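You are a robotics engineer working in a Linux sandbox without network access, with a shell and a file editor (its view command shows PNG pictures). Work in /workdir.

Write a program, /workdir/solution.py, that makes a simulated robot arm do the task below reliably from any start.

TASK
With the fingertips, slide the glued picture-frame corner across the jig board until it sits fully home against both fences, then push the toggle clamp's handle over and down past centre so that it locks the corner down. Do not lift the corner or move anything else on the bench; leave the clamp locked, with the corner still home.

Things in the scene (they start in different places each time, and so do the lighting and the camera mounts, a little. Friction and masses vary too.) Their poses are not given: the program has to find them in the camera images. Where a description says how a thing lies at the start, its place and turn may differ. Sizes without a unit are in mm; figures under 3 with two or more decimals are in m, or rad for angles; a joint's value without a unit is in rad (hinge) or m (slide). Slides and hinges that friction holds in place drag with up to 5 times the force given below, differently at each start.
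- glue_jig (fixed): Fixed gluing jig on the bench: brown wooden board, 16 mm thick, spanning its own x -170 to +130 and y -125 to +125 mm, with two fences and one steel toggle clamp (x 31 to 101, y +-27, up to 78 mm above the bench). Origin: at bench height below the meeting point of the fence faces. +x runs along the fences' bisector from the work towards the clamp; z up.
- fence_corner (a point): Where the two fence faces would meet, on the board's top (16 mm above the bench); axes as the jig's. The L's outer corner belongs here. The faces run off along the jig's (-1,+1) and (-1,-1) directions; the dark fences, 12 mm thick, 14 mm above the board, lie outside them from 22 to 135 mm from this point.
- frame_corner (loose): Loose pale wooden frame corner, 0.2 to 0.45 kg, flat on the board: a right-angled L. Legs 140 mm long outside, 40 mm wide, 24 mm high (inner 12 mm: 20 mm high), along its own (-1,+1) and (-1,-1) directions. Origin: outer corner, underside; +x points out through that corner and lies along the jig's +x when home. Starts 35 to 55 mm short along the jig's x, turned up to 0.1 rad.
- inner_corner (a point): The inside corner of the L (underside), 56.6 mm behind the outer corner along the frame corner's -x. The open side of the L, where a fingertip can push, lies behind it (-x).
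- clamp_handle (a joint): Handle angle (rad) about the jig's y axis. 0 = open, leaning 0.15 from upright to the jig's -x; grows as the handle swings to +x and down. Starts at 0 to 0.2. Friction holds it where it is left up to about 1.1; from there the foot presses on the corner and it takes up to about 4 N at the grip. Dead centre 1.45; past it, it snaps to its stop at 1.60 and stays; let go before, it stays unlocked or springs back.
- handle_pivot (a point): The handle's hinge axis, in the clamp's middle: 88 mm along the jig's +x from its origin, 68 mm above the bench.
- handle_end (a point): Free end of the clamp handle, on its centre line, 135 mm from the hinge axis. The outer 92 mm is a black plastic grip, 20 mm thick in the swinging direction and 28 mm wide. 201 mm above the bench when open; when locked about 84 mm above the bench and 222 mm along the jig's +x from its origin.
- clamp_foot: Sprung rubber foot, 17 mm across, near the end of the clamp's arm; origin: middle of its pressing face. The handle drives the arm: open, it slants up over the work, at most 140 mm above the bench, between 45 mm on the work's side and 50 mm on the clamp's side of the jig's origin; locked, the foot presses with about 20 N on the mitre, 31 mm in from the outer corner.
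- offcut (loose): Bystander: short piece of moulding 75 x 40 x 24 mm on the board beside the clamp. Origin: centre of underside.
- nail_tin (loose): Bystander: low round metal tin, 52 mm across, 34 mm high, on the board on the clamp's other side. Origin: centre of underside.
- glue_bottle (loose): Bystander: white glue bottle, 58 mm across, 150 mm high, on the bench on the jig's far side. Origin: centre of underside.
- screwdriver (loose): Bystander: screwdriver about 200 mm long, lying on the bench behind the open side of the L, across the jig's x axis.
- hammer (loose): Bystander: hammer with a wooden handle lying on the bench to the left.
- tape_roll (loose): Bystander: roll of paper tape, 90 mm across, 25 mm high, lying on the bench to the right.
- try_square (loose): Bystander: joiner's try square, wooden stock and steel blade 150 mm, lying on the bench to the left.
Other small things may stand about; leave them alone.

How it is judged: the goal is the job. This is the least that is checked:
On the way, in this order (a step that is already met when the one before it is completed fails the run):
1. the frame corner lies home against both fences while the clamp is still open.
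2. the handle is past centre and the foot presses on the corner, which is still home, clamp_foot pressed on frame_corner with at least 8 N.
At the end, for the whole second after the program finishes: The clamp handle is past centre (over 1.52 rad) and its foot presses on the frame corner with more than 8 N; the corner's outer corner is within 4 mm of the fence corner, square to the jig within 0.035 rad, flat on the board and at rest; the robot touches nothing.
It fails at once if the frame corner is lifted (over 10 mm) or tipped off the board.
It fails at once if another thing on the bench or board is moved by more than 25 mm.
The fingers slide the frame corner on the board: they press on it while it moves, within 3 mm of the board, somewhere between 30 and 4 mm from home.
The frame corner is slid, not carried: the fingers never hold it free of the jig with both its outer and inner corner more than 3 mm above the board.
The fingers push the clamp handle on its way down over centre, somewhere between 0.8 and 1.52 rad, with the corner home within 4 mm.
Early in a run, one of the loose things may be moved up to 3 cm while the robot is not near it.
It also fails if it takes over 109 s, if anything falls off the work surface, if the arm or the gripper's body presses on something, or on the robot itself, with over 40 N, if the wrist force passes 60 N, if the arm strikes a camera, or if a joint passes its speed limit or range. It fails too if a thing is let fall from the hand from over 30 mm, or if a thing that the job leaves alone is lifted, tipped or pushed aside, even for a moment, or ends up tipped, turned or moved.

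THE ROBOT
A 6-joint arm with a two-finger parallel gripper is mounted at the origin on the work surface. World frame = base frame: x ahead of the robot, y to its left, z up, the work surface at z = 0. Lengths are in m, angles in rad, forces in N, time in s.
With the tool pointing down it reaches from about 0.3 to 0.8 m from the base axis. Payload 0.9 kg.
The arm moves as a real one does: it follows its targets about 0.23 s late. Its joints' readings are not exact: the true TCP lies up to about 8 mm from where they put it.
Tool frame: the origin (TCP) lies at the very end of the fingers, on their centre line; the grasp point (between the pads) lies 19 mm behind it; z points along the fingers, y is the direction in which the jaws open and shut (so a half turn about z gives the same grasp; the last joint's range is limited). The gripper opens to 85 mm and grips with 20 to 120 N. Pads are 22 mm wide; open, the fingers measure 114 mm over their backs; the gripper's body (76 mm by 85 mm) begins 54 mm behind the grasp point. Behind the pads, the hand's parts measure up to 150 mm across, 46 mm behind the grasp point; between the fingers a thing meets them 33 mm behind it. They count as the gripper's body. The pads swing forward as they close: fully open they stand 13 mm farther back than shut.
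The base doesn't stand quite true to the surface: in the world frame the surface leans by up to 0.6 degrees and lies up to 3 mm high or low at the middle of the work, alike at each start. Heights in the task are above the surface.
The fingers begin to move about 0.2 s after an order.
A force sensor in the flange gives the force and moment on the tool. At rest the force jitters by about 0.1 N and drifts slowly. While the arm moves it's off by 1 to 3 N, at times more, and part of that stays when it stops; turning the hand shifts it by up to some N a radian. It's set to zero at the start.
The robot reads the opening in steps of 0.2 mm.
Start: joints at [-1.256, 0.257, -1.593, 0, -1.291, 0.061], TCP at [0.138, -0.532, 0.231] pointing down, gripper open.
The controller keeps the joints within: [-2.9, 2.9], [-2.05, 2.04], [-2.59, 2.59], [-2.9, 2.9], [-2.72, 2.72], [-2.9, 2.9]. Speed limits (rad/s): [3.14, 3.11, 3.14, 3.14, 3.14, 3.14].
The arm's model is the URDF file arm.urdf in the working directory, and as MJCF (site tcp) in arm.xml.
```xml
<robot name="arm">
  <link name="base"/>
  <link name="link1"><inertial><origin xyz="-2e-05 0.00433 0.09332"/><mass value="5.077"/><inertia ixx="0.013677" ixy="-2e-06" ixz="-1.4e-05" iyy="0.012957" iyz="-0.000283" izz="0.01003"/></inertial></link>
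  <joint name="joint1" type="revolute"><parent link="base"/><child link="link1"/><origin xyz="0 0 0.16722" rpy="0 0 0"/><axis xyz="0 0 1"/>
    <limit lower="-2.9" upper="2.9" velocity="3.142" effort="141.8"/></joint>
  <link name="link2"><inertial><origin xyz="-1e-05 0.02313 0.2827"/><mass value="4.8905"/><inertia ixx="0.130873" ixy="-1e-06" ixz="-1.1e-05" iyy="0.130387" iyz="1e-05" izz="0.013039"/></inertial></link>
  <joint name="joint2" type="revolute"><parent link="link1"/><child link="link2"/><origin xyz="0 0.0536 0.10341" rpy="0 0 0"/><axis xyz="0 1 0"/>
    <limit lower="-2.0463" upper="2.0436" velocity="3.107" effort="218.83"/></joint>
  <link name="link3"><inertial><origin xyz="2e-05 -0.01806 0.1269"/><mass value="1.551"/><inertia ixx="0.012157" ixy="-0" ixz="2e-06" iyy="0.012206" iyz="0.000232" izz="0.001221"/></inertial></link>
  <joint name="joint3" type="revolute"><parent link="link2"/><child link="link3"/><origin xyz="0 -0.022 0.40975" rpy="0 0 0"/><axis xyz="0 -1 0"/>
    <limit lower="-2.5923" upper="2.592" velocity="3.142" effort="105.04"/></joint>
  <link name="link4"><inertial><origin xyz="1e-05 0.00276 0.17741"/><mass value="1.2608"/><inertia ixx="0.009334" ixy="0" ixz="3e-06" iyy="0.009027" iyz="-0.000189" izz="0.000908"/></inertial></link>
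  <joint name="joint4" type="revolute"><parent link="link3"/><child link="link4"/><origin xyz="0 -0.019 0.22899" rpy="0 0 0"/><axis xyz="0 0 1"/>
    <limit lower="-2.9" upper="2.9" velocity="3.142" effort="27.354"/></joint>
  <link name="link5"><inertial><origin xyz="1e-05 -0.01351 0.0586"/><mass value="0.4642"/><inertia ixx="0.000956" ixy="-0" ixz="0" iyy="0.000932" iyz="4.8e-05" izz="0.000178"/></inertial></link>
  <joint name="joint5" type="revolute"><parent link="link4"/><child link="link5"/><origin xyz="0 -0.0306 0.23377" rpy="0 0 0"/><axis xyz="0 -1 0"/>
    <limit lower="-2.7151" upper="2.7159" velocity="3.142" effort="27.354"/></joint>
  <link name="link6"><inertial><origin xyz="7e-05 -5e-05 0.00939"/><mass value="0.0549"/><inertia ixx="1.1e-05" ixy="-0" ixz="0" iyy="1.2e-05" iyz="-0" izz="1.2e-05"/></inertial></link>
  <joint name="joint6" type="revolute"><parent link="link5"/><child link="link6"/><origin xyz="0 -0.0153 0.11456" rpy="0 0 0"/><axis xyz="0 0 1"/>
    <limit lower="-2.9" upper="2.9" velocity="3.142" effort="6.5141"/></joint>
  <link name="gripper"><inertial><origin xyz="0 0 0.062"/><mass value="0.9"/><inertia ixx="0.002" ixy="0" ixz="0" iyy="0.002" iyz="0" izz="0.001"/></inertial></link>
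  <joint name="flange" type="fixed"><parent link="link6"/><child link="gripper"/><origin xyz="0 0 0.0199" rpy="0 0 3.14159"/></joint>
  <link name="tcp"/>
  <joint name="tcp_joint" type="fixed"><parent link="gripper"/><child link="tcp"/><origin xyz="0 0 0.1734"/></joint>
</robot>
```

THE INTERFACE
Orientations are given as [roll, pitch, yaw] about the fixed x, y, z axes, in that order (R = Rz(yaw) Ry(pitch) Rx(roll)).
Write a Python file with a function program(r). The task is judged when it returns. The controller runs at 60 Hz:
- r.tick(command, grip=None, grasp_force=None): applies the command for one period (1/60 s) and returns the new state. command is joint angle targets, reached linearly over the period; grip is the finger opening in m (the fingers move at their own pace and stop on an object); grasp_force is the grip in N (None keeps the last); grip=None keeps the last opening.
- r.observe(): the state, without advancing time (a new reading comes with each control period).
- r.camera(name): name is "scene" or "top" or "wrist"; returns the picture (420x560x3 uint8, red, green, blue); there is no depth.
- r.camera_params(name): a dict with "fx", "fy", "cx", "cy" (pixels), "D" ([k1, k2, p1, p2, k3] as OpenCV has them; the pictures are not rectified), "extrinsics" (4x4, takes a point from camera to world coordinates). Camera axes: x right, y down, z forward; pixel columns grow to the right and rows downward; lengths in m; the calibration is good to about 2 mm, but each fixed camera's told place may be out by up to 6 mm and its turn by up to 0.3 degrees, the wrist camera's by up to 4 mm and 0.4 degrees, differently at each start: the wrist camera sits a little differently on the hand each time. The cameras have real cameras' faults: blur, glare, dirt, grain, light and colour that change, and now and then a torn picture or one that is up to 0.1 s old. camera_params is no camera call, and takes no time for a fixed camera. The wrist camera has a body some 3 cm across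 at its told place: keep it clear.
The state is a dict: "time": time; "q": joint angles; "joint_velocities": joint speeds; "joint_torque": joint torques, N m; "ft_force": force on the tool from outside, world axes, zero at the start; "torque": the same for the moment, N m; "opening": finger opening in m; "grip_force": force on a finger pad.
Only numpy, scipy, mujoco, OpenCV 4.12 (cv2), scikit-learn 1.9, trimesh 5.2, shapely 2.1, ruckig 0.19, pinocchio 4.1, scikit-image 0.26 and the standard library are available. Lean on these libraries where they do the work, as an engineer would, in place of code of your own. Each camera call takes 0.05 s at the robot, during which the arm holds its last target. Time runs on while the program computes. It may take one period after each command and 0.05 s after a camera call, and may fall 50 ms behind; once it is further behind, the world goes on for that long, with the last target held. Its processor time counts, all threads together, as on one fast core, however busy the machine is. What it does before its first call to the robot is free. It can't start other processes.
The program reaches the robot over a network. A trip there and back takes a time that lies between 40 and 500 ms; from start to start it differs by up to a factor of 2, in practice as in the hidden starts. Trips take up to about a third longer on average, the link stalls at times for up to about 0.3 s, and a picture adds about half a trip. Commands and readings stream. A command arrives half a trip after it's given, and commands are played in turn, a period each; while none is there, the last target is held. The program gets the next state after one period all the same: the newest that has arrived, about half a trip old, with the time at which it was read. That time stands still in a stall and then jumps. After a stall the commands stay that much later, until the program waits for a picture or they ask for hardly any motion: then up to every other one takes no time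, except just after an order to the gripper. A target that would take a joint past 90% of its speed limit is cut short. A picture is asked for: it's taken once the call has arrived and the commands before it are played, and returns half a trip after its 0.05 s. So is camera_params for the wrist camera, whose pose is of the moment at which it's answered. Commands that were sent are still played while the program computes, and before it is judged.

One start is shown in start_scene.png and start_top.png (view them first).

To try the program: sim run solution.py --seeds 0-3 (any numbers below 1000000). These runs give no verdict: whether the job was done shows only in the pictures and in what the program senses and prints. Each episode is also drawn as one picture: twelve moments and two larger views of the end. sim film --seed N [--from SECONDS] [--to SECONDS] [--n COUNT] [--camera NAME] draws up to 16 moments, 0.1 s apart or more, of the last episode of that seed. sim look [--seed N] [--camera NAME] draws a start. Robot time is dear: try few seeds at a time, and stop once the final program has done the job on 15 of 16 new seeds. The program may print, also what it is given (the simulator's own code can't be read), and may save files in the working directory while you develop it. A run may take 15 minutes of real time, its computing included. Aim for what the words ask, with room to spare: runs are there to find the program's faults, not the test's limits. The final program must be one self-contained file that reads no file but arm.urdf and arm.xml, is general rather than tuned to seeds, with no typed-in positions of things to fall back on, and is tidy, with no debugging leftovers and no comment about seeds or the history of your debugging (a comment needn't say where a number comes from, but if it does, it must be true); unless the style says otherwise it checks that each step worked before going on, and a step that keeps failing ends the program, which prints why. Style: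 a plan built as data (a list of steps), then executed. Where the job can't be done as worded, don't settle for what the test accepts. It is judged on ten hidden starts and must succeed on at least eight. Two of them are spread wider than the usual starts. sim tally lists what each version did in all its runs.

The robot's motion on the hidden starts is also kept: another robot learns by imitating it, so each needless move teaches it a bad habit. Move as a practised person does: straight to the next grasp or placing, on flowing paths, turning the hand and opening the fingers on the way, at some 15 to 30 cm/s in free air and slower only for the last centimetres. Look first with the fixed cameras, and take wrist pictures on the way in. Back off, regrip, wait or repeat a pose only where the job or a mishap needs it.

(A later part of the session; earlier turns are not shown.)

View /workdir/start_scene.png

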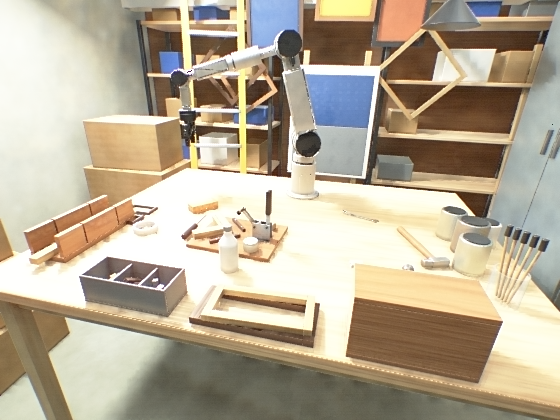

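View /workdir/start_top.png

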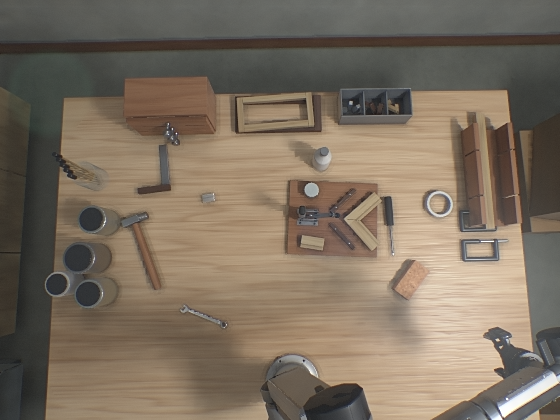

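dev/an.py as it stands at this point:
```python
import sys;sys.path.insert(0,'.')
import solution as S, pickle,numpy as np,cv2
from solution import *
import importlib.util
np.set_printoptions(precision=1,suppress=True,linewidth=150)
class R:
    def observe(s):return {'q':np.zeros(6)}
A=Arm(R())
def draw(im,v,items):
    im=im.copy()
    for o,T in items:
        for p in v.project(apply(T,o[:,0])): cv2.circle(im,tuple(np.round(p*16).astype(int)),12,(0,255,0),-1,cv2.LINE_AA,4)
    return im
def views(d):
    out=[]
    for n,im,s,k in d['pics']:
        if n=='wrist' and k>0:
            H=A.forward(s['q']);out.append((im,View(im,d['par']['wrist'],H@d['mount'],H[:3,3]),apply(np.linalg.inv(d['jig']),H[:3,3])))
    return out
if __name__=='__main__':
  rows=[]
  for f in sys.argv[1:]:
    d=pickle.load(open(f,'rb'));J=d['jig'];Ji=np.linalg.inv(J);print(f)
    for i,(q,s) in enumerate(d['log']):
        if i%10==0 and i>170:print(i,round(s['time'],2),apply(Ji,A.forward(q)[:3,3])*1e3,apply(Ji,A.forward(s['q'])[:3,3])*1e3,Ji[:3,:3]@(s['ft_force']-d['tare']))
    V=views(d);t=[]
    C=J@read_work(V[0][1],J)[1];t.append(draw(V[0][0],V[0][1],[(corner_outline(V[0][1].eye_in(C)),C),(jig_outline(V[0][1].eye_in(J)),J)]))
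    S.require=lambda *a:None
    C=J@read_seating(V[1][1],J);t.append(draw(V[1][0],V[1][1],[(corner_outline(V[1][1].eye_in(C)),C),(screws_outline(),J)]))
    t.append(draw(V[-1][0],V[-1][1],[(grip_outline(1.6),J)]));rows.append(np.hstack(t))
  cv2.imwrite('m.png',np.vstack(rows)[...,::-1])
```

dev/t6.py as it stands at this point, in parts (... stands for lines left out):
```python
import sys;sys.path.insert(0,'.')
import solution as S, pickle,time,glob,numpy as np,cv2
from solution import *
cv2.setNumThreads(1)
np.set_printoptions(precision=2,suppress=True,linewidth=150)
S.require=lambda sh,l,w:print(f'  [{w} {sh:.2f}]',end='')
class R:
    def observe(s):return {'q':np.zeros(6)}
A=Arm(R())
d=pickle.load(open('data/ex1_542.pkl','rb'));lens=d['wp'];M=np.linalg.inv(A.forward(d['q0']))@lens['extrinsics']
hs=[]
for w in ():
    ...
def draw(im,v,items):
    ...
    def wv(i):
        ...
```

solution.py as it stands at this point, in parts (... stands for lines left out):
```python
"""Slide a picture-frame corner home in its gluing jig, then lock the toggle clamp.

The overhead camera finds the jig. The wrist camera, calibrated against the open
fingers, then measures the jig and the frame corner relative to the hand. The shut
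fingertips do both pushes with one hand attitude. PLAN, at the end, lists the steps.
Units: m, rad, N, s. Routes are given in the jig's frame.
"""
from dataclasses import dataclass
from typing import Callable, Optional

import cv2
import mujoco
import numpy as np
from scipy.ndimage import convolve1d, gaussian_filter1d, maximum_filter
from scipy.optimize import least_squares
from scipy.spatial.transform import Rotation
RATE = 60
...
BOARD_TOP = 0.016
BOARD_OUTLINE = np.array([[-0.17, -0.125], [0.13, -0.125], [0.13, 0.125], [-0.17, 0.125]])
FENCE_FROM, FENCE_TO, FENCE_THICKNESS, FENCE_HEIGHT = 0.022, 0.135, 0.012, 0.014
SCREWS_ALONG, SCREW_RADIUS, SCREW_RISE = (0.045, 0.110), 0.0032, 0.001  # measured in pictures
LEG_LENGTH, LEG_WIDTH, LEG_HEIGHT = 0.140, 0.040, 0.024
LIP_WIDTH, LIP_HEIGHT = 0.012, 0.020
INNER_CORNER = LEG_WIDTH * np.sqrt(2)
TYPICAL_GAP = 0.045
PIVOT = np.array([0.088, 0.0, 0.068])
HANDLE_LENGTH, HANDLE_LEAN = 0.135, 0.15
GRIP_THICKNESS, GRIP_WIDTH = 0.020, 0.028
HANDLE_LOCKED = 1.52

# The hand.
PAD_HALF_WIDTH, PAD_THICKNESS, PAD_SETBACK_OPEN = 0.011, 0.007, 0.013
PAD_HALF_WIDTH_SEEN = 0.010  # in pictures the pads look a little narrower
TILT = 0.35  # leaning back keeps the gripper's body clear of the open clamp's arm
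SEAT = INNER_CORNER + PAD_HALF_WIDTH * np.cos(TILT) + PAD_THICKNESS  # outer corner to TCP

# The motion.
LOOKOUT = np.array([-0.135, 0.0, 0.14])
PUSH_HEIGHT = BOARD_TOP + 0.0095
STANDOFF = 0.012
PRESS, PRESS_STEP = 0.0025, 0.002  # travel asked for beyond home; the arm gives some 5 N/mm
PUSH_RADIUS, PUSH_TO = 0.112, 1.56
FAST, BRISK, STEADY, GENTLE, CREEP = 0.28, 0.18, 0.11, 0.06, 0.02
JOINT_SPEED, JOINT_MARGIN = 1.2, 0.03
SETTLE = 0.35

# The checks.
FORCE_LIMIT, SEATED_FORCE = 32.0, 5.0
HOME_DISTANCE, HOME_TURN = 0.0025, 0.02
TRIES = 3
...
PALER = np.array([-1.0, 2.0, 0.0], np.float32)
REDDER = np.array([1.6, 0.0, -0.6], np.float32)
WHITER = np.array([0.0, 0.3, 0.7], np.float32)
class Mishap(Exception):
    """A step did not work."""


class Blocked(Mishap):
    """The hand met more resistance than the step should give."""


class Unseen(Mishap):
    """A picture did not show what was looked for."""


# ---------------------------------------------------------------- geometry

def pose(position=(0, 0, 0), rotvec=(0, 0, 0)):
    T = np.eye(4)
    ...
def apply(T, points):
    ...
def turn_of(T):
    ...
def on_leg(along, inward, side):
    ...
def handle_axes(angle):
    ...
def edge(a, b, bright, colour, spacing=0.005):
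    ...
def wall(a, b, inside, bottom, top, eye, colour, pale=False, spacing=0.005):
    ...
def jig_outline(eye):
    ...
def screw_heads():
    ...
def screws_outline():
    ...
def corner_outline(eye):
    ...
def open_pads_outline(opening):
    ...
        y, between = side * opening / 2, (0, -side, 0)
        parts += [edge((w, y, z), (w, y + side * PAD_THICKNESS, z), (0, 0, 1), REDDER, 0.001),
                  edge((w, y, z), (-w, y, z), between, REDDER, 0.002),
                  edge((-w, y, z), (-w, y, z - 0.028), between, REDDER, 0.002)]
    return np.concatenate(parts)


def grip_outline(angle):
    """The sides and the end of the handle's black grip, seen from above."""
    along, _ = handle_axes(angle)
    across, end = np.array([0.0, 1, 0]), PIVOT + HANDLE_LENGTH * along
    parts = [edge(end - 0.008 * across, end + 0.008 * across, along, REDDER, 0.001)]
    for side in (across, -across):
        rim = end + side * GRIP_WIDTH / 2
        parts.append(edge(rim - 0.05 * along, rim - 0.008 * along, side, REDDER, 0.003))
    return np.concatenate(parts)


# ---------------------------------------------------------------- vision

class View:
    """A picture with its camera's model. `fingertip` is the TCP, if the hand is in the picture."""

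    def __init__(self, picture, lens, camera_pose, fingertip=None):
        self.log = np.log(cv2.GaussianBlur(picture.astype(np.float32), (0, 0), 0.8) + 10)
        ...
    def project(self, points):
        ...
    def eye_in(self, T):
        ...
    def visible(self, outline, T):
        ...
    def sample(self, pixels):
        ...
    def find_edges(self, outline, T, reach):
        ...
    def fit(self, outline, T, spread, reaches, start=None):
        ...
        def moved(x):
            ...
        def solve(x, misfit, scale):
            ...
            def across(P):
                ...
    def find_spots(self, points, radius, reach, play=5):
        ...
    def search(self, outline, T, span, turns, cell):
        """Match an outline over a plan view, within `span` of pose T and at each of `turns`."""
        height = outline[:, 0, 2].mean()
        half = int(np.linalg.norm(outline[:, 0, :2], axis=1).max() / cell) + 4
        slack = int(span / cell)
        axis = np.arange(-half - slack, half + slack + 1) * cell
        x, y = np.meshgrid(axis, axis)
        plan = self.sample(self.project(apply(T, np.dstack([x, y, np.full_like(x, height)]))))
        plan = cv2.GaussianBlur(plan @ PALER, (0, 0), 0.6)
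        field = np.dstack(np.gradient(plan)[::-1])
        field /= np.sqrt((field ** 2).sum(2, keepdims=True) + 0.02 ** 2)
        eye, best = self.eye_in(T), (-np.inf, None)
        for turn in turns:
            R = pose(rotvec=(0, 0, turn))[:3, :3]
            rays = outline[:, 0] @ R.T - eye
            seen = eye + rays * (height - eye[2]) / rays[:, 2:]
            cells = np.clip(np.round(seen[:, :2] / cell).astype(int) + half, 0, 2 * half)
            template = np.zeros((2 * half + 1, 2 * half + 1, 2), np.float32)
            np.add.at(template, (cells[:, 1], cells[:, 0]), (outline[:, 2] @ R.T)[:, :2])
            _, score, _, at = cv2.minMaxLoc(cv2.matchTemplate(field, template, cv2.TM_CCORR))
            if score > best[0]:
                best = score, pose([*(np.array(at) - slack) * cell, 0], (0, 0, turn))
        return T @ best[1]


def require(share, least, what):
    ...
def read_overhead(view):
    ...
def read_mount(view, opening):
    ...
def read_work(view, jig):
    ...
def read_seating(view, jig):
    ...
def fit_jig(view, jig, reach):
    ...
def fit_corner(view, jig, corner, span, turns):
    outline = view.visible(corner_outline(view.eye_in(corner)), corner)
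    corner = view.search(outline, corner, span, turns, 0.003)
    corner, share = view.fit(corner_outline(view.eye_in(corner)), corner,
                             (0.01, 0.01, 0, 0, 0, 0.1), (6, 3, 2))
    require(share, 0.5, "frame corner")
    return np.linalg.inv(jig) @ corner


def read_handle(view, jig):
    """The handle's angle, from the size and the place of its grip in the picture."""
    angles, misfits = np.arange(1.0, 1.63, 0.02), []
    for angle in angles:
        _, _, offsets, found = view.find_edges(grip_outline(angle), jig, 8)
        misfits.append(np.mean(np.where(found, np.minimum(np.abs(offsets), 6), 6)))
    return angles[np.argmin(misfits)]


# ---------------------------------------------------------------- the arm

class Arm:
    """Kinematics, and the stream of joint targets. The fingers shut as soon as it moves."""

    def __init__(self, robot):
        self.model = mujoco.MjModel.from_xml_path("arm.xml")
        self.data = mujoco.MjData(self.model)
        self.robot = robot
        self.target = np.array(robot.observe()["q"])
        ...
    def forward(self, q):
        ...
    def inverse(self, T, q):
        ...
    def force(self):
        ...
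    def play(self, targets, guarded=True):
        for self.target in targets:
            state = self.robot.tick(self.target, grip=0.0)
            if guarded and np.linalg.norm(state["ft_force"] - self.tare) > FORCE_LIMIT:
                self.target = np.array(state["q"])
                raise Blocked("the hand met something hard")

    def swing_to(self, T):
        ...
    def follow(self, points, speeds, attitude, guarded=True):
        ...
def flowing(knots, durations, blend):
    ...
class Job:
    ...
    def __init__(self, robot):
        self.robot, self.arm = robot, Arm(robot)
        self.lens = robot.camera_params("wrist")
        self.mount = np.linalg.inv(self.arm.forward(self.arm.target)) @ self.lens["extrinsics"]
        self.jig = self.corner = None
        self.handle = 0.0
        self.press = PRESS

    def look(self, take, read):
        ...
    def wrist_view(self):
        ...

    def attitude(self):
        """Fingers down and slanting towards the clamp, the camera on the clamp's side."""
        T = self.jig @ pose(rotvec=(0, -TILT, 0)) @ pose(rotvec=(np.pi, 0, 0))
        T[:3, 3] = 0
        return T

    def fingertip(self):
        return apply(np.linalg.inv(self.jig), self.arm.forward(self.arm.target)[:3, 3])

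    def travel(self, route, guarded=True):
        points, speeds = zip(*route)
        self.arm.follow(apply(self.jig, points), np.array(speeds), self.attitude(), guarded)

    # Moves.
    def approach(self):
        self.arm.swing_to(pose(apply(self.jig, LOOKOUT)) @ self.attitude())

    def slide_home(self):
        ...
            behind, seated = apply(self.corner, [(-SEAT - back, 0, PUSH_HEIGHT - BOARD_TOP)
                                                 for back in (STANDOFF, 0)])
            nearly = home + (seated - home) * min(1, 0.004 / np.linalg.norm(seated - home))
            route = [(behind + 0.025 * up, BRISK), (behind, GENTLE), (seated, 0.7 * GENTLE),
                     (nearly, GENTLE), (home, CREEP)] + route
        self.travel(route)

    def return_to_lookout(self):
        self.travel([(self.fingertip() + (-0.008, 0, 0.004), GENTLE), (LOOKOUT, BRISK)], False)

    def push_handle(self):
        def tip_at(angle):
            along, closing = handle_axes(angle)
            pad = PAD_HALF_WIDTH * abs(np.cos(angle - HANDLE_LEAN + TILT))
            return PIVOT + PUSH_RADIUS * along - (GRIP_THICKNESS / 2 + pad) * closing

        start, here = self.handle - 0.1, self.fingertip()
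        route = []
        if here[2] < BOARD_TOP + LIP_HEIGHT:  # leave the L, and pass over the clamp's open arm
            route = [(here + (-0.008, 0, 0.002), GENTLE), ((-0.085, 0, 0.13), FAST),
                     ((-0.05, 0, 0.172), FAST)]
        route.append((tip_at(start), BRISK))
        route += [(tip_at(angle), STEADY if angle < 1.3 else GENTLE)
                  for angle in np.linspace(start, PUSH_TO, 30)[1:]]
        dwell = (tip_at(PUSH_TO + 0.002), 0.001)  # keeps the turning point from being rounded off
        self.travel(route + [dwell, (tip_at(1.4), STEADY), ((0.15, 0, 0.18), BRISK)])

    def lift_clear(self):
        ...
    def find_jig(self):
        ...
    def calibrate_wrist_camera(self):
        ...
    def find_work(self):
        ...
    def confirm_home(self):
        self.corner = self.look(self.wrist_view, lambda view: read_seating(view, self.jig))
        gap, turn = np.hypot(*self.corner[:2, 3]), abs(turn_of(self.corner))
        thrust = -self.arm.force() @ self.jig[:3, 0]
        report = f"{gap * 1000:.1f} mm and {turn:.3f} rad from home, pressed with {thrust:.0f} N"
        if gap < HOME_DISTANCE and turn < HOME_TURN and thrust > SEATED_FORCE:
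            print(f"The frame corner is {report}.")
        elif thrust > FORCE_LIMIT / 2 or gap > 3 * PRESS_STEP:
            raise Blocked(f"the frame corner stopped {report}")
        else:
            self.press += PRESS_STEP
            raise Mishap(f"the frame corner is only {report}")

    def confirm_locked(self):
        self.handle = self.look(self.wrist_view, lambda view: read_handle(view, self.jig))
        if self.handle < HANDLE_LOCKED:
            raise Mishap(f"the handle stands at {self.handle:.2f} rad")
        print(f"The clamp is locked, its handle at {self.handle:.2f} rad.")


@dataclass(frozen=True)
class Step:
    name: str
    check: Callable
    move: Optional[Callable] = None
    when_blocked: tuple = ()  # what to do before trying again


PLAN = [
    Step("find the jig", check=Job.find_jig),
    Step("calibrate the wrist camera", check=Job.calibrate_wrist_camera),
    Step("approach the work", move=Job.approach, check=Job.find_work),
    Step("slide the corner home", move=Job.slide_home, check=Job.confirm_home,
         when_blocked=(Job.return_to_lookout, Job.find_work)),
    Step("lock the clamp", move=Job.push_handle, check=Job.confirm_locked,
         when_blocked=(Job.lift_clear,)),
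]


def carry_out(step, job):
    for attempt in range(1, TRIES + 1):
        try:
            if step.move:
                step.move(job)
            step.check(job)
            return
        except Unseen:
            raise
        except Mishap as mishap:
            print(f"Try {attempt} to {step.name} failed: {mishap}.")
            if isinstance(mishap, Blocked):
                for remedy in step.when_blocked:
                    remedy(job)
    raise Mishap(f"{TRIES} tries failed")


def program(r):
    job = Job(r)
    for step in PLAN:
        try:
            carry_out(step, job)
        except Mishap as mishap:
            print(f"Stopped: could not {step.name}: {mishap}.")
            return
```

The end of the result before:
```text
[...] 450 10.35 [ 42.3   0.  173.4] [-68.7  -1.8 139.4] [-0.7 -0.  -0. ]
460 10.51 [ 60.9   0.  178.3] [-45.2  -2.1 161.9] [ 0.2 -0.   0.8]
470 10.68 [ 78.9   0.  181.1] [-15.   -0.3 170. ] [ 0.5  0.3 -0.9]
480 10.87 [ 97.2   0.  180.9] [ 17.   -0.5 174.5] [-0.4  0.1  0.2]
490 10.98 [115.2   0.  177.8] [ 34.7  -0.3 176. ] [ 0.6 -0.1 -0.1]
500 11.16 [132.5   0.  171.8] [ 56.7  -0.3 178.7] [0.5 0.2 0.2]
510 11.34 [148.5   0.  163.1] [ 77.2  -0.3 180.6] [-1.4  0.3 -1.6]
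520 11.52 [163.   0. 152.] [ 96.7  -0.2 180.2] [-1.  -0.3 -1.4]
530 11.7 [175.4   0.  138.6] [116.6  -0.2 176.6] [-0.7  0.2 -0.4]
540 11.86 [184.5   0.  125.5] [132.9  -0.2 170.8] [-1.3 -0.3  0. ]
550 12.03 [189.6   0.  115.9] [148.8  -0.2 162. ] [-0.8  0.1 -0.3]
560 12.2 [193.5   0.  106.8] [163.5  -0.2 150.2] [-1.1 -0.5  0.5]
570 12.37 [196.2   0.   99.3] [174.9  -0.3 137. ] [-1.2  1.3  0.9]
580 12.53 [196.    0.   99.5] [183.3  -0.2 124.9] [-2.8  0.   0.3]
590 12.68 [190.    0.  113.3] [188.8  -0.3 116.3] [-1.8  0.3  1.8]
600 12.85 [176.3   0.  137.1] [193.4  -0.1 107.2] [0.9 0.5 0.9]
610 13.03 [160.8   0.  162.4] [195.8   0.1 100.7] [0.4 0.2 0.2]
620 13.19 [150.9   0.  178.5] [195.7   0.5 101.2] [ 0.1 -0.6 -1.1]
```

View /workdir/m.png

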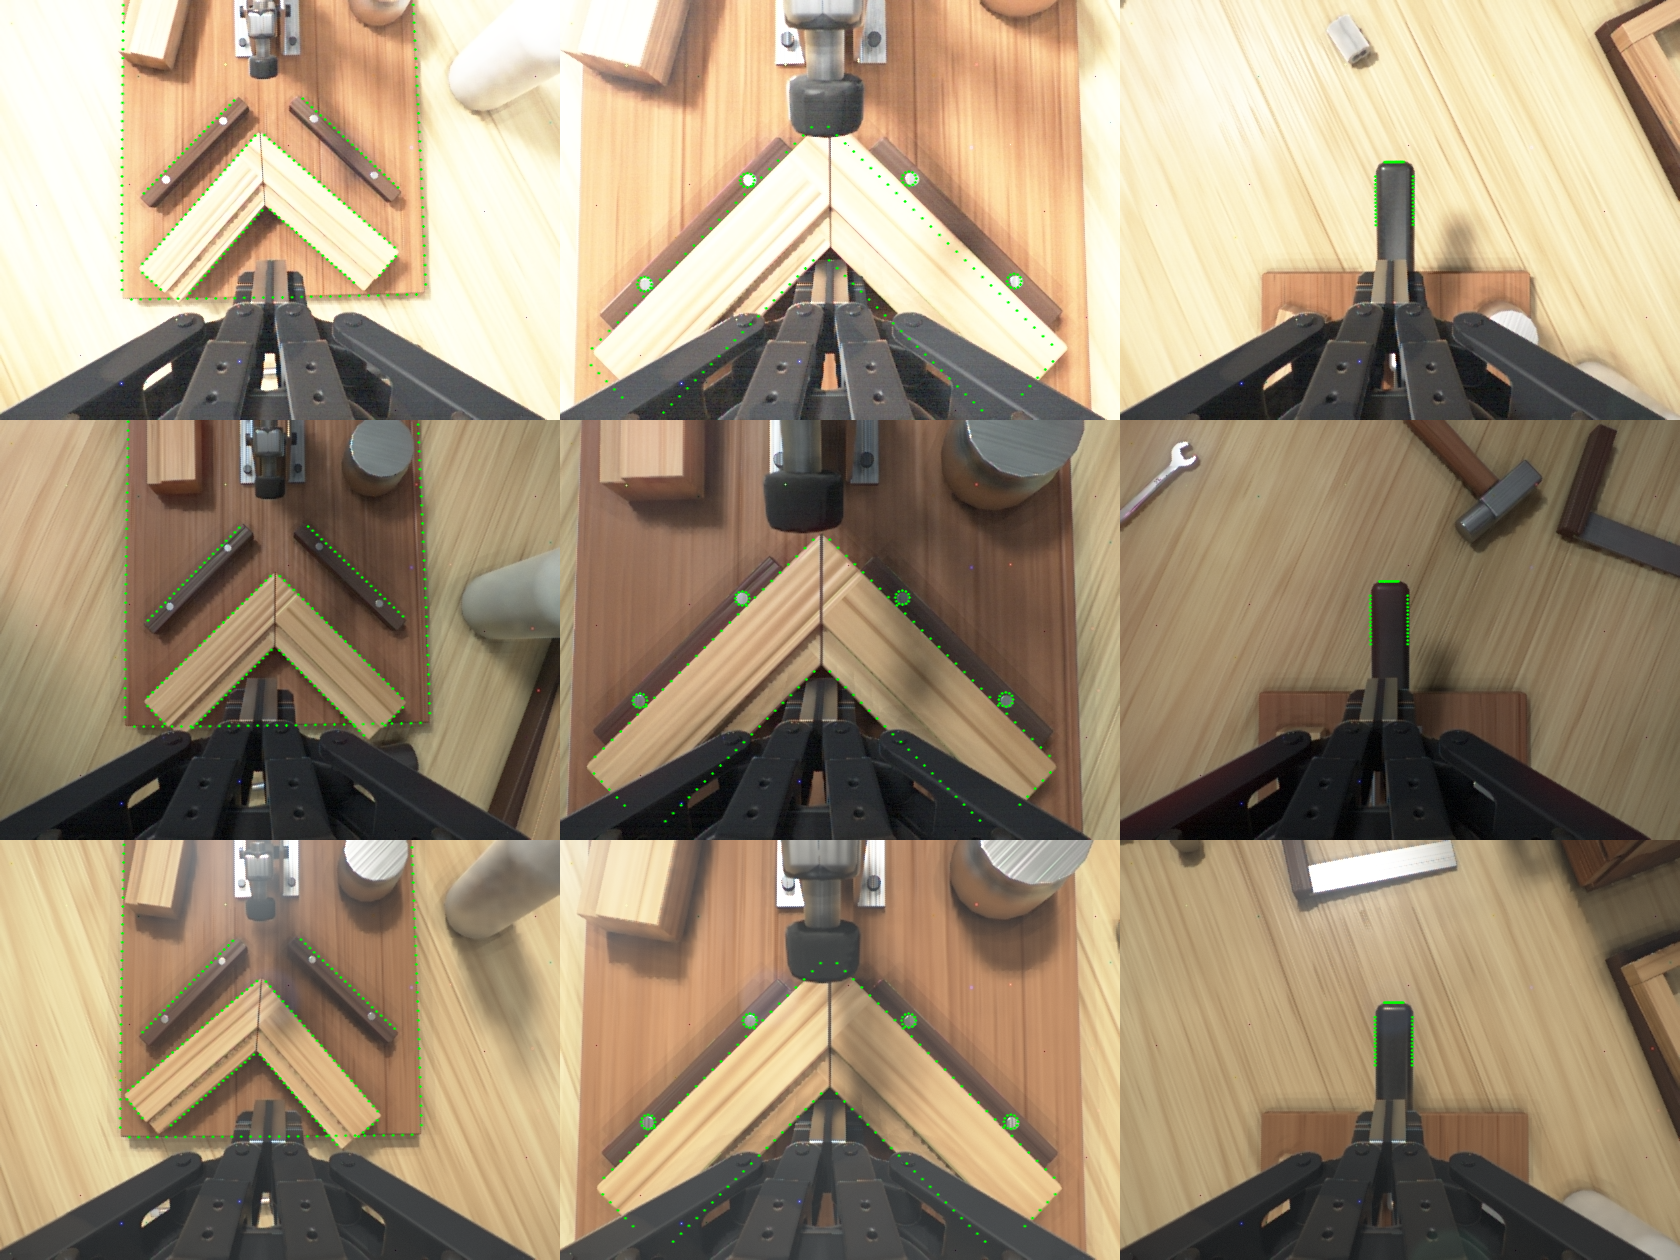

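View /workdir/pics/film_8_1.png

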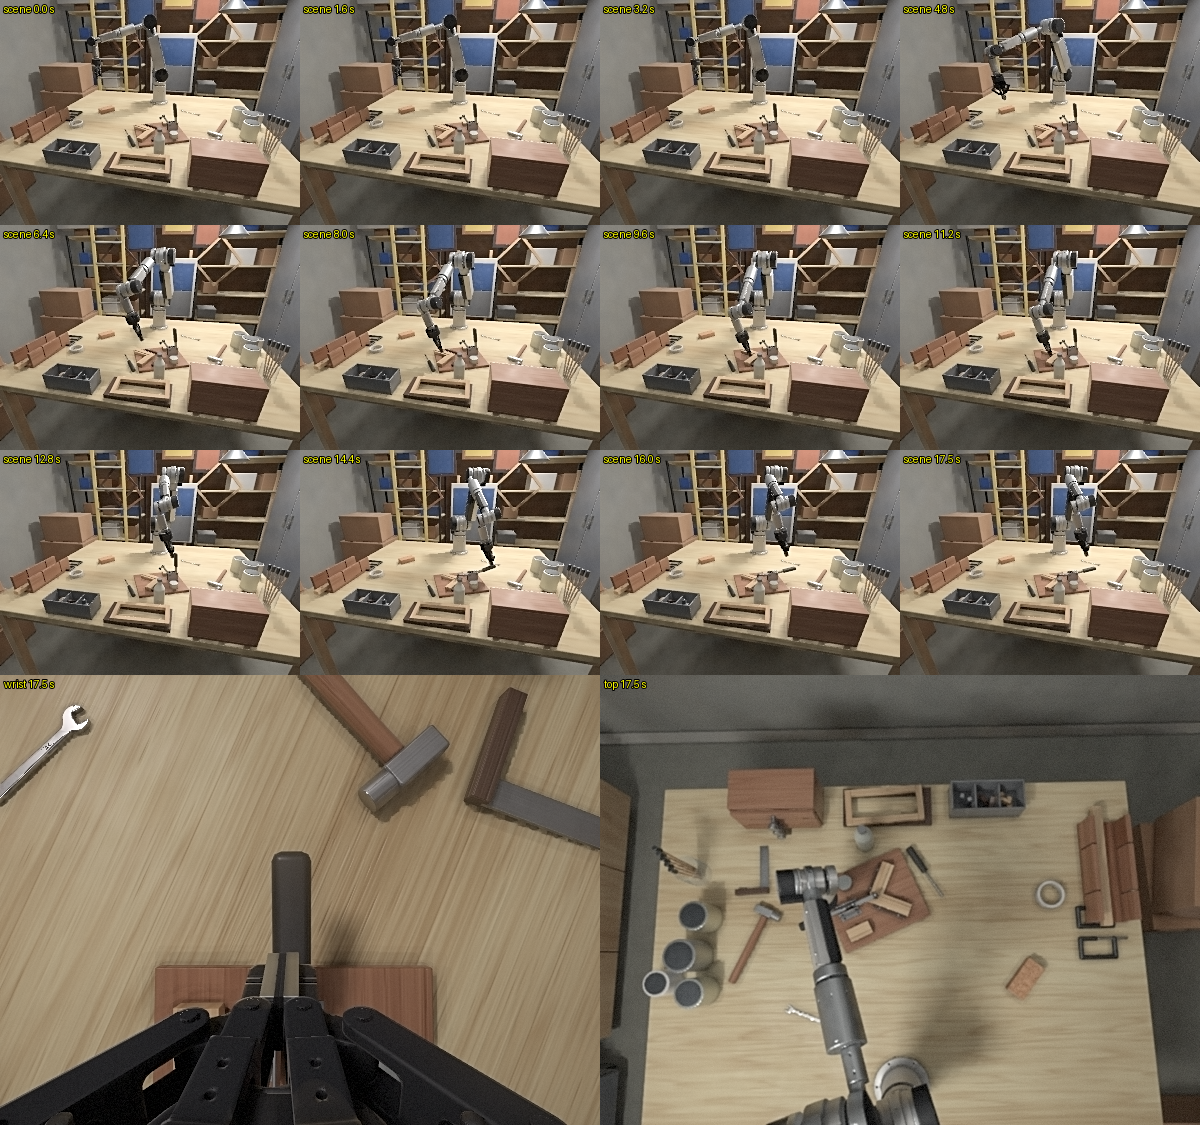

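```bash
cd /workdir; python - <<'E'
s=open('solution.py').read()
def rep(a,b):
    global s
    assert s.count(a)==1,a
    s=s.replace(a,b)
rep("(0.01, 0.01, 0, 0, 0, 0.1), (6, 3, 2))\n    require(share, 0.5,","(0.01, 0.01, 0, 0, 0, 0.1), (12, 6, 3, 2))\n    require(share, 0.62,")
rep("corner, span, turns, 0.003)","corner, span, turns, 0.0025)")
rep("BOARD_TOP + 0.0095","BOARD_TOP + 0.010")
rep("PRESS, PRESS_STEP = 0.0025,","PRESS, PRESS_STEP = 0.003,")
rep("0.112, 1.56","0.112, 1.57")
rep("32.0, 5.0","32.0, 4.0")
rep("""[(here + (-0.008, 0, 0.002), GENTLE), ((-0.085, 0, 0.13), FAST),
                     ((-0.05, 0, 0.172), FAST)]""","""[(here + (-0.013, 0, 0), GENTLE), (here + (-0.02, 0, 0.016), STEADY),
                     ((-0.09, 0, 0.135), FAST), ((-0.05, 0, 0.178), FAST)]""")
rep("""        self.travel([(self.fingertip() + (-0.008, 0, 0.004), GENTLE), (LOOKOUT, BRISK)], False)
""","""        self.travel([(self.fingertip() + (-0.013, 0, 0.004), GENTLE), (self.lookout, BRISK)], False)

    def choose_other_lookout(self):
        self.lookout = self.lookout + LOOKOUT_SHIFT
""")
rep("apply(self.jig, LOOKOUT)","apply(self.jig, self.lookout)")
rep("PUSH_HEIGHT =","LOOKOUT_SHIFT = np.array([-0.01, 0.03, 0.02])  # moves glare and the hand's shadow\nPUSH_HEIGHT =")
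rep("        self.press = PRESS\n","        self.lookout, self.press = LOOKOUT, PRESS\n")
rep("""                self.target = np.array(state["q"])
""","""                self.play(flowing([self.target, state["q"]], [0.15], 0.15), guarded=False)
""")
rep("""        self.corner = self.look(self.wrist_view, lambda view: read_seating(view, self.jig))
""","""        try:
            self.corner = self.look(self.wrist_view, lambda view: read_seating(view, self.jig))
        except Unseen as unseen:
            print(f"Judging the corner's place by touch: {unseen}.")
            x, y, _ = self.fingertip(self.robot.observe()["q"])
            self.corner = pose((x + SEAT, y, BOARD_TOP))
""")
rep("""    def fingertip(self):
        return apply(np.linalg.inv(self.jig), self.arm.forward(self.arm.target)[:3, 3])
""","""    def fingertip(self, q=None):
        \"\"\"The TCP in the jig's frame, for joints q or else for the last target.\"\"\"
        hand = self.arm.forward(self.arm.target if q is None else q)
        return apply(np.linalg.inv(self.jig), hand[:3, 3])
""")
a=s.index("    angles, misfits =");b=s.index("# ---------------------------------------------------------------- the arm")
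s=s[:a]+'''    def match(angle):
        outline = grip_outline(angle)
        _, _, offsets, found = view.find_edges(outline, jig, 8)
        side = outline[:, 2, 1]
        flanks = found & (side != 0)
        if flanks.any():  # an error sideways says nothing about the angle
            offsets = offsets - side * np.mean((side * offsets)[flanks])
        return np.mean(found * np.exp(-0.5 * (offsets / 2.5) ** 2))

    angles = np.arange(0.9, 1.61, 0.02)
    matches = [match(angle) for angle in angles]
    require(max(matches), 0.5, "handle")
    return angles[np.argmax(matches)]


'''+s[b:]
a=s.index("@dataclass");b=s.index("def program")
s=s[:a]+'''@dataclass(frozen=True)
class Step:
    name: str
    check: Callable
    move: Optional[Callable] = None
    # For each kind of mishap that is worth another try: what to do before that try.
    remedies: dict = field(default_factory=dict)


PLAN = [
    Step("find the jig", check=Job.find_jig),
    Step("calibrate the wrist camera", check=Job.calibrate_wrist_camera),
    Step("approach the work", move=Job.approach, check=Job.find_work,
         remedies={Unseen: [Job.choose_other_lookout]}),
    Step("slide the corner home", move=Job.slide_home, check=Job.confirm_home,
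         remedies={Short: [Job.allow_more_travel],
                   Blocked: [Job.return_to_lookout, Job.find_work]}),
    Step("lock the clamp", move=Job.push_handle, check=Job.confirm_locked,
         remedies={Short: [], Blocked: [Job.lift_clear]}),
]


def carry_out(step, job):
    for attempt in range(1, TRIES + 1):
        try:
            if step.move:
                step.move(job)
            step.check(job)
            return
        except Mishap as mishap:
            if type(mishap) not in step.remedies or attempt == TRIES:
                raise
            print(f"Try {attempt} to {step.name} failed: {mishap}.")
            for remedy in step.remedies[type(mishap)]:
                remedy(job)


'''+s[b:]
rep("import dataclass\n","import dataclass, field\n")
rep('class Unseen','class Short(Mishap):\n    """A push ended before its goal."""\n\n\nclass Unseen')
rep("""            self.press += PRESS_STEP
            raise Mishap(""","            raise Short(")
rep('raise Mishap(f"the handle','raise Short(f"the handle')
rep("    def return_to_lookout","    def allow_more_travel(self):\n        self.press += PRESS_STEP\n\n    def return_to_lookout")
s=s.replace("field = np.dstack","slopes = np.dstack").replace("field /= np.sqrt((field ** 2)","slopes /= np.sqrt((slopes ** 2)").replace("matchTemplate(field,","matchTemplate(slopes,")
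rep("    # Moves.\n","    # Moves and remedies.\n")
open('solution.py','w').write(s)
E
cat > dev/t8.py <<'E'
import sys;sys.path.insert(0,'dev')
from an import *
import glob
S.require=lambda sh,l,w:print(f'[{w} {sh:.2f}]',end='')
rng=np.random.default_rng(0)
for f in sys.argv[1:] or sorted(glob.glob('data/run*')):
    d=pickle.load(open(f,'rb'));J=d['jig'];print(f)
    for im,v,p in views(d):
        if p[0]>0.1: print(read_handle(v,J),read_handle(v,J@pose((.002,.002,.002))),read_handle(v,J@pose((-.002,.002,.002))))
        elif p[2]<.05: C=read_seating(v,J);print(C[:2,3]*1e3,round(turn_of(C),3),p*1e3)
        else:
            for k in range(2):
                J2,C=read_work(v,J@pose(rng.uniform(-1,1,3)*[.016,.016,.008],(0,0,rng.uniform(-.04,.04))));print((np.linalg.inv(J)@J2)[:3,3]*1e3,C[:2,3]*1e3,round(turn_of(C),3))
E
python dev/t8.py
```

```text
data/run_500_114.pkl
[jig 0.96][frame corner 0.83][-0.   0.  -0.1] [-38.5   6.8] 0.046
[jig 0.96][frame corner 0.83][-0.   0.1 -0. ] [-38.5   6.8] 0.046
[jig 0.89][frame corner 0.92][-0.2  0.4] -0.0 [-73.3  -0.9  24.8]
[jig 0.89][frame corner 0.91][0.1 0.2] 0.001 [-72.7  -1.3  24.8]
[handle 1.00][handle 0.82][handle 0.89]1.5600000000000005 1.3600000000000003 1.5400000000000005
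data/run_540_121.pkl
[jig 1.00][frame corner 0.84][-0.  0.  0.] [-43.    3.5] -0.092
[jig 1.00][frame corner 0.84][0. 0. 0.] [-43.    3.5] -0.092
[jig 0.88][frame corner 0.93][-0.2 -0. ] -0.0 [-73.2  -0.2  25.4]
[handle 0.99][handle 0.79][handle 0.93]1.6000000000000005 1.3600000000000003 1.5800000000000005
data/run_575_198.pkl
[jig 0.91][frame corner 1.00][-0.  0. -0.] [-48.6  -0.8] -0.019
[jig 0.91][frame corner 1.00][-0.  0. -0.] [-48.6  -0.8] -0.019
[jig 0.88][frame corner 1.00][-0.2 -0.2] -0.001 [-73.3   0.1  25.6]
[handle 1.00][handle 0.79][handle 0.93]1.5800000000000005 1.3600000000000003 1.5400000000000005
```

```bash
cd /workdir; python - <<'E'
s=open('solution.py').read()
def rep(a,b):
    global s
    assert s.count(a)==1,a
    s=s.replace(a,b)
a=s.index("def grip_outline");b=s.index("# ---------------------------------------------------------------- vision")
s=s[:a]+'''def grip_outline(angle):
    """The two sides of the handle's black grip, seen from above."""
    along, closing = handle_axes(angle)
    end = PIVOT + HANDLE_LENGTH * along - GRIP_THICKNESS / 4 * closing
    parts = []
    for side in np.array([(0, 1, 0), (0, -1, 0)]):
        rim = end + side * GRIP_WIDTH / 2
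        parts.append(edge(rim - 0.045 * along, rim - 0.01 * along, side, REDDER, 0.002))
    return np.concatenate(parts)


'''+s[b:]
a=s.index("def read_handle");b=s.index("# ---------------------------------------------------------------- the arm")
s=s[:a]+'''def read_handle(view, jig):
    """The handle's angle, from how wide its grip looks: the lower it lies, the narrower."""
    readings = []
    for angle in np.arange(0.9, 1.61, 0.02):
        _, _, offsets, found = view.find_edges(grip_outline(angle), jig, 8)
        excess = offsets.reshape(2, -1).sum(0)
        share = np.mean(found.reshape(2, -1).all(0) & (np.abs(excess) < 3))
        readings.append((np.median(np.abs(excess)) + 5 * (1 - share), share, angle))
    _, share, angle = min(readings)
    require(share, 0.6, "handle")
    return angle


'''+s[b:]
rep("HANDLE_LOCKED = 1.52","DEAD_CENTRE = 1.45  # past it, the handle snaps to its stop")
rep("self.handle < HANDLE_LOCKED","self.handle < DEAD_CENTRE + 0.03")
rep("its handle at {self","its handle at about {self")
rep("((0.15, 0, 0.18), BRISK)","((0.145, 0, 0.165), BRISK)")
open('solution.py','w').write(s)
E
python dev/t8.py | grep handle
cat solution.py dev/wrap.py > dev/rec2.py; cat >> dev/rec2.py <<'E'
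_cl=Job.confirm_locked
PUSH_TO=1.36
def _c(j):
    global PUSH_TO
    PUSH_TO=1.57;_cl(j)
PLAN[-1]=Step("lock",move=Job.push_handle,check=_c,remedies=PLAN[-1].remedies)
E
sim run dev/rec2.py --seeds 3-4
```

```text
[handle 1.00][handle 1.00][handle 1.00]1.5800000000000005 1.6000000000000005 1.5800000000000005
[handle 1.00][handle 1.00][handle 1.00]1.6000000000000005 1.6000000000000005 1.6000000000000005
[handle 1.00][handle 1.00][handle 1.00]1.6000000000000005 1.6000000000000005 1.6000000000000005
seed 3: ran (18.75 s, 0.3 s of it while the program computed)
  peaks (forces smoothed over 0.04 s; joint_speed as a share of its limit): {'wrist_N': 7.45, 'joint_speed': 0.35}
  printed:
    [jig 0.53] [fingers 1.00] [jig 0.73] [frame corner 0.79] [jig 0.84] [frame corner 0.98] The frame corner is 0.4 mm and 0.001 rad from home, pressed with 6 N.
    [handle 1.00] Try 1 to lock failed: the handle stands at 1.40 rad.
    [handle 1.00] The clamp is locked, its handle at about 1.60 rad.
    run_535_165
seed 4: ran (19.26 s, 0.25 s of it while the program computed)
  peaks (forces smoothed over 0.04 s; joint_speed as a share of its limit): {'wrist_N': 15.23, 'joint_speed': 0.36}
  printed:
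    [jig 0.98] [fingers 0.98] [jig 0.83] [frame corner 0.84] [jig 0.81] [frame corner 0.95] The frame corner is 0.4 mm and 0.001 rad from home, pressed with 15 N.
    [handle 1.00] Try 1 to lock failed: the handle stands at 1.38 rad.
    [handle 1.00] The clamp is locked, its handle at about 1.60 rad.
    run_534_121
seed 3 drawn, picture: /workdir/pics/film_10_3.png
seed 4 drawn, picture: /workdir/pics/film_10_4.png
2 run
```

```bash
cd /workdir; python dev/an.py data/run_535_165.pkl data/run_534_121.pkl | awk '$1>=300 && $1<=520 || /data/'; python - <<'E'
import sys;sys.path.insert(0,'dev')
from an import *
d=pickle.load(open('data/run_535_165.pkl','rb'));im=d['pics'][0][1];p=d['par']['top'];v=View(im,p,p['extrinsics']);J=read_overhead(v)
print((np.linalg.inv(J)@d['jig'])[:3,3]*1e3,turn_of(J)-turn_of(d['jig']))
a=cv2.resize(im[140:290,200:420],None,fx=4,fy=4,interpolation=cv2.INTER_CUBIC)
for q in v.project(apply(J,jig_outline(v.eye_in(J))[:,0])):cv2.circle(a,tuple(((q-[200,140]+.5)*4).astype(int)),1,(0,255,0),-1)
V=views(d)[0];J=d['jig'];b=cv2.resize(draw(V[0],V[1],[(jig_outline(V[1].eye_in(J)),J),(screws_outline(),J)])[:300,60:500],None,fx=2,fy=2)
cv2.imwrite('m2.png',np.hstack([a,b])[...,::-1])
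E
```

View /workdir/m2.png

View /workdir/m.png

```text
data/run_535_165.pkl
300 7.32 [-92.9   1.6  26. ] [-131.1    5.    25.8] [-0.2  0.6  0.3]
310 7.53 [-83.1   0.8  26. ] [-120.9    4.6   24. ] [-1.3 -0.8 -0.6]
320 7.7 [-76.4   0.2  26. ] [-111.8    3.4   25.3] [-1.1  0.4 -0.6]
330 7.88 [-73.   0.  26.] [-102.9    2.4   25.7] [-1.4  0.3 -0. ]
340 8.02 [-71.   0.  26.] [-94.8   1.7  25.9] [-1.1  0.7 -0. ]
350 8.19 [-70.9   0.   26. ] [-84.8   0.9  26. ] [-1.5  0.4 -0.9]
360 8.35 [-70.9   0.   26. ] [-78.3   0.2  26.1] [-1.2 -0.3 -0.2]
370 9.19 [-70.9   0.   26. ] [-72.4   0.1  26.1] [-6.7  1.9  0.5]
380 9.36 [-71.8   0.   26. ] [-72.5   0.   26.1] [-6.6  1.8  0.7]
390 9.5 [-78.9   0.   26.4] [-72.4   0.1  26.1] [-6.6  1.9  0.6]
400 9.67 [-87.3   0.   35.8] [-72.4   0.   26.1] [-6.5  1.8  0.7]
410 9.83 [-90.5   0.   68.1] [-72.4   0.   26.1] [-6.7  1.9  0.6]
420 10.02 [-89.1   0.  113.8] [-73.    0.1  26.2] [ 0.1 -0.1 -1.2]
430 10.17 [-71.8   0.  153.5] [-78.1  -0.9  30.6] [ 0.4  0.1 -0.1]
440 10.35 [-41.3   0.  175. ] [-85.6   1.2  43.7] [ 0.   0.8 -1.4]
450 10.51 [-11.2   0.  175.1] [-88.4   0.1  77.7] [1.  1.  0.4]
460 10.67 [ 18.6   0.  173. ] [-86.2   0.1 117.3] [-0.9  0.7 -0.5]
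470 10.84 [ 44.    0.  173.9] [-67.6  -0.7 154. ] [ 0.5  0.4 -0.6]
480 11.03 [ 62.4   0.  178.6] [-38.2  -1.1 171.8] [-0.2  0.6  1.1]
490 11.16 [ 80.5   0.  181.2] [-13.1  -0.  173.4] [ 0.4  0.4 -0.3]
500 11.36 [ 98.7   0.  180.8] [ 22.1  -0.1 172.9] [0.5 0.3 0.9]
510 11.52 [116.7   0.  177.4] [ 43.3  -0.1 174.9] [0.4 0.  0.1]
520 11.69 [133.9   0.  171.2] [ 61.5  -0.2 178.3] [-3.4  0.5 -0.7]
data/run_534_121.pkl
300 7.82 [-73.9   0.   26. ] [-108.9    3.2   24.5] [-1.5 -0.6  1.6]
310 8.0 [-71.3   0.   26. ] [-98.    2.6  24.4] [ 0.1  0.8 -0.6]
320 8.16 [-70.9   0.   26. ] [-88.7   1.6  25.2] [-1.2 -0.5 -1. ]
330 8.27 [-70.9   0.   26. ] [-83.    0.9  25.6] [-0.4  0.2 -0.7]
340 8.49 [-70.9   0.   26. ] [-75.8  -0.2  26. ] [-3.  -0.5 -0.8]
350 9.47 [-71.3   0.   26. ] [-74.4  -1.   26. ] [-15.5   0.9   0.3]
360 9.63 [-77.    0.   26.1] [-74.4  -1.   26. ] [-15.2   1.    0.2]
370 9.76 [-85.9   0.   32.4] [-74.4  -1.   26. ] [-15.6   0.8   0. ]
380 9.99 [-90.3   0.   59.8] [-74.4  -1.   26. ] [-15.4   1.    0.5]
390 10.16 [-90.    0.  104.7] [-74.5  -1.   26. ] [-14.6   0.6   0.3]
400 10.32 [-77.1   0.  146.4] [-75.4  -0.6  26.1] [-0.6 -3.2 -1.8]
410 10.49 [-47.4   0.  172.9] [-80.7   2.4  31.6] [-0.3  0.7 -1.2]
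420 10.65 [-17.2   0.  175.6] [-87.1   0.9  54.9] [-1.   0.5 -1. ]
430 10.81 [ 12.7   0.  173.4] [-88.3  -0.2  92. ] [-0.5 -0.6 -1.1]
440 10.94 [ 39.7   0.  173.2] [-85.5  -0.7 123.1] [ 0.  -0.4  0.3]
450 11.16 [ 58.8   0.  177.8] [-58.7  -1.  162.1] [-0.5  0.1  1.2]
460 11.32 [ 76.8   0.  180.9] [-31.6  -1.  173.7] [-0.3  0.7 -0.7]
470 11.48 [ 95.1   0.  181.1] [ -2.6  -2.  176.4] [ 1.2 -0.7 -1.4]
480 11.62 [113.1   0.  178.3] [ 18.8  -1.7 175.5] [ 0.   1.  -0.4]
490 11.8 [130.5   0.  172.7] [ 45.2  -0.1 175.9] [ 0.3 -0.6 -0. ]
500 11.97 [146.7   0.  164.3] [ 65.4   1.6 177.6] [-3.4 -0.9 -0.7]
510 12.15 [161.4   0.  153.4] [ 85.1   0.9 180.7] [-4.9  1.4 -2.8]
520 12.31 [174.1   0.  140.3] [103.   -0.2 181.7] [-5.   1.6 -2. ]
[ 7.7 -8.6  1.9] 0.012765456551776522
```

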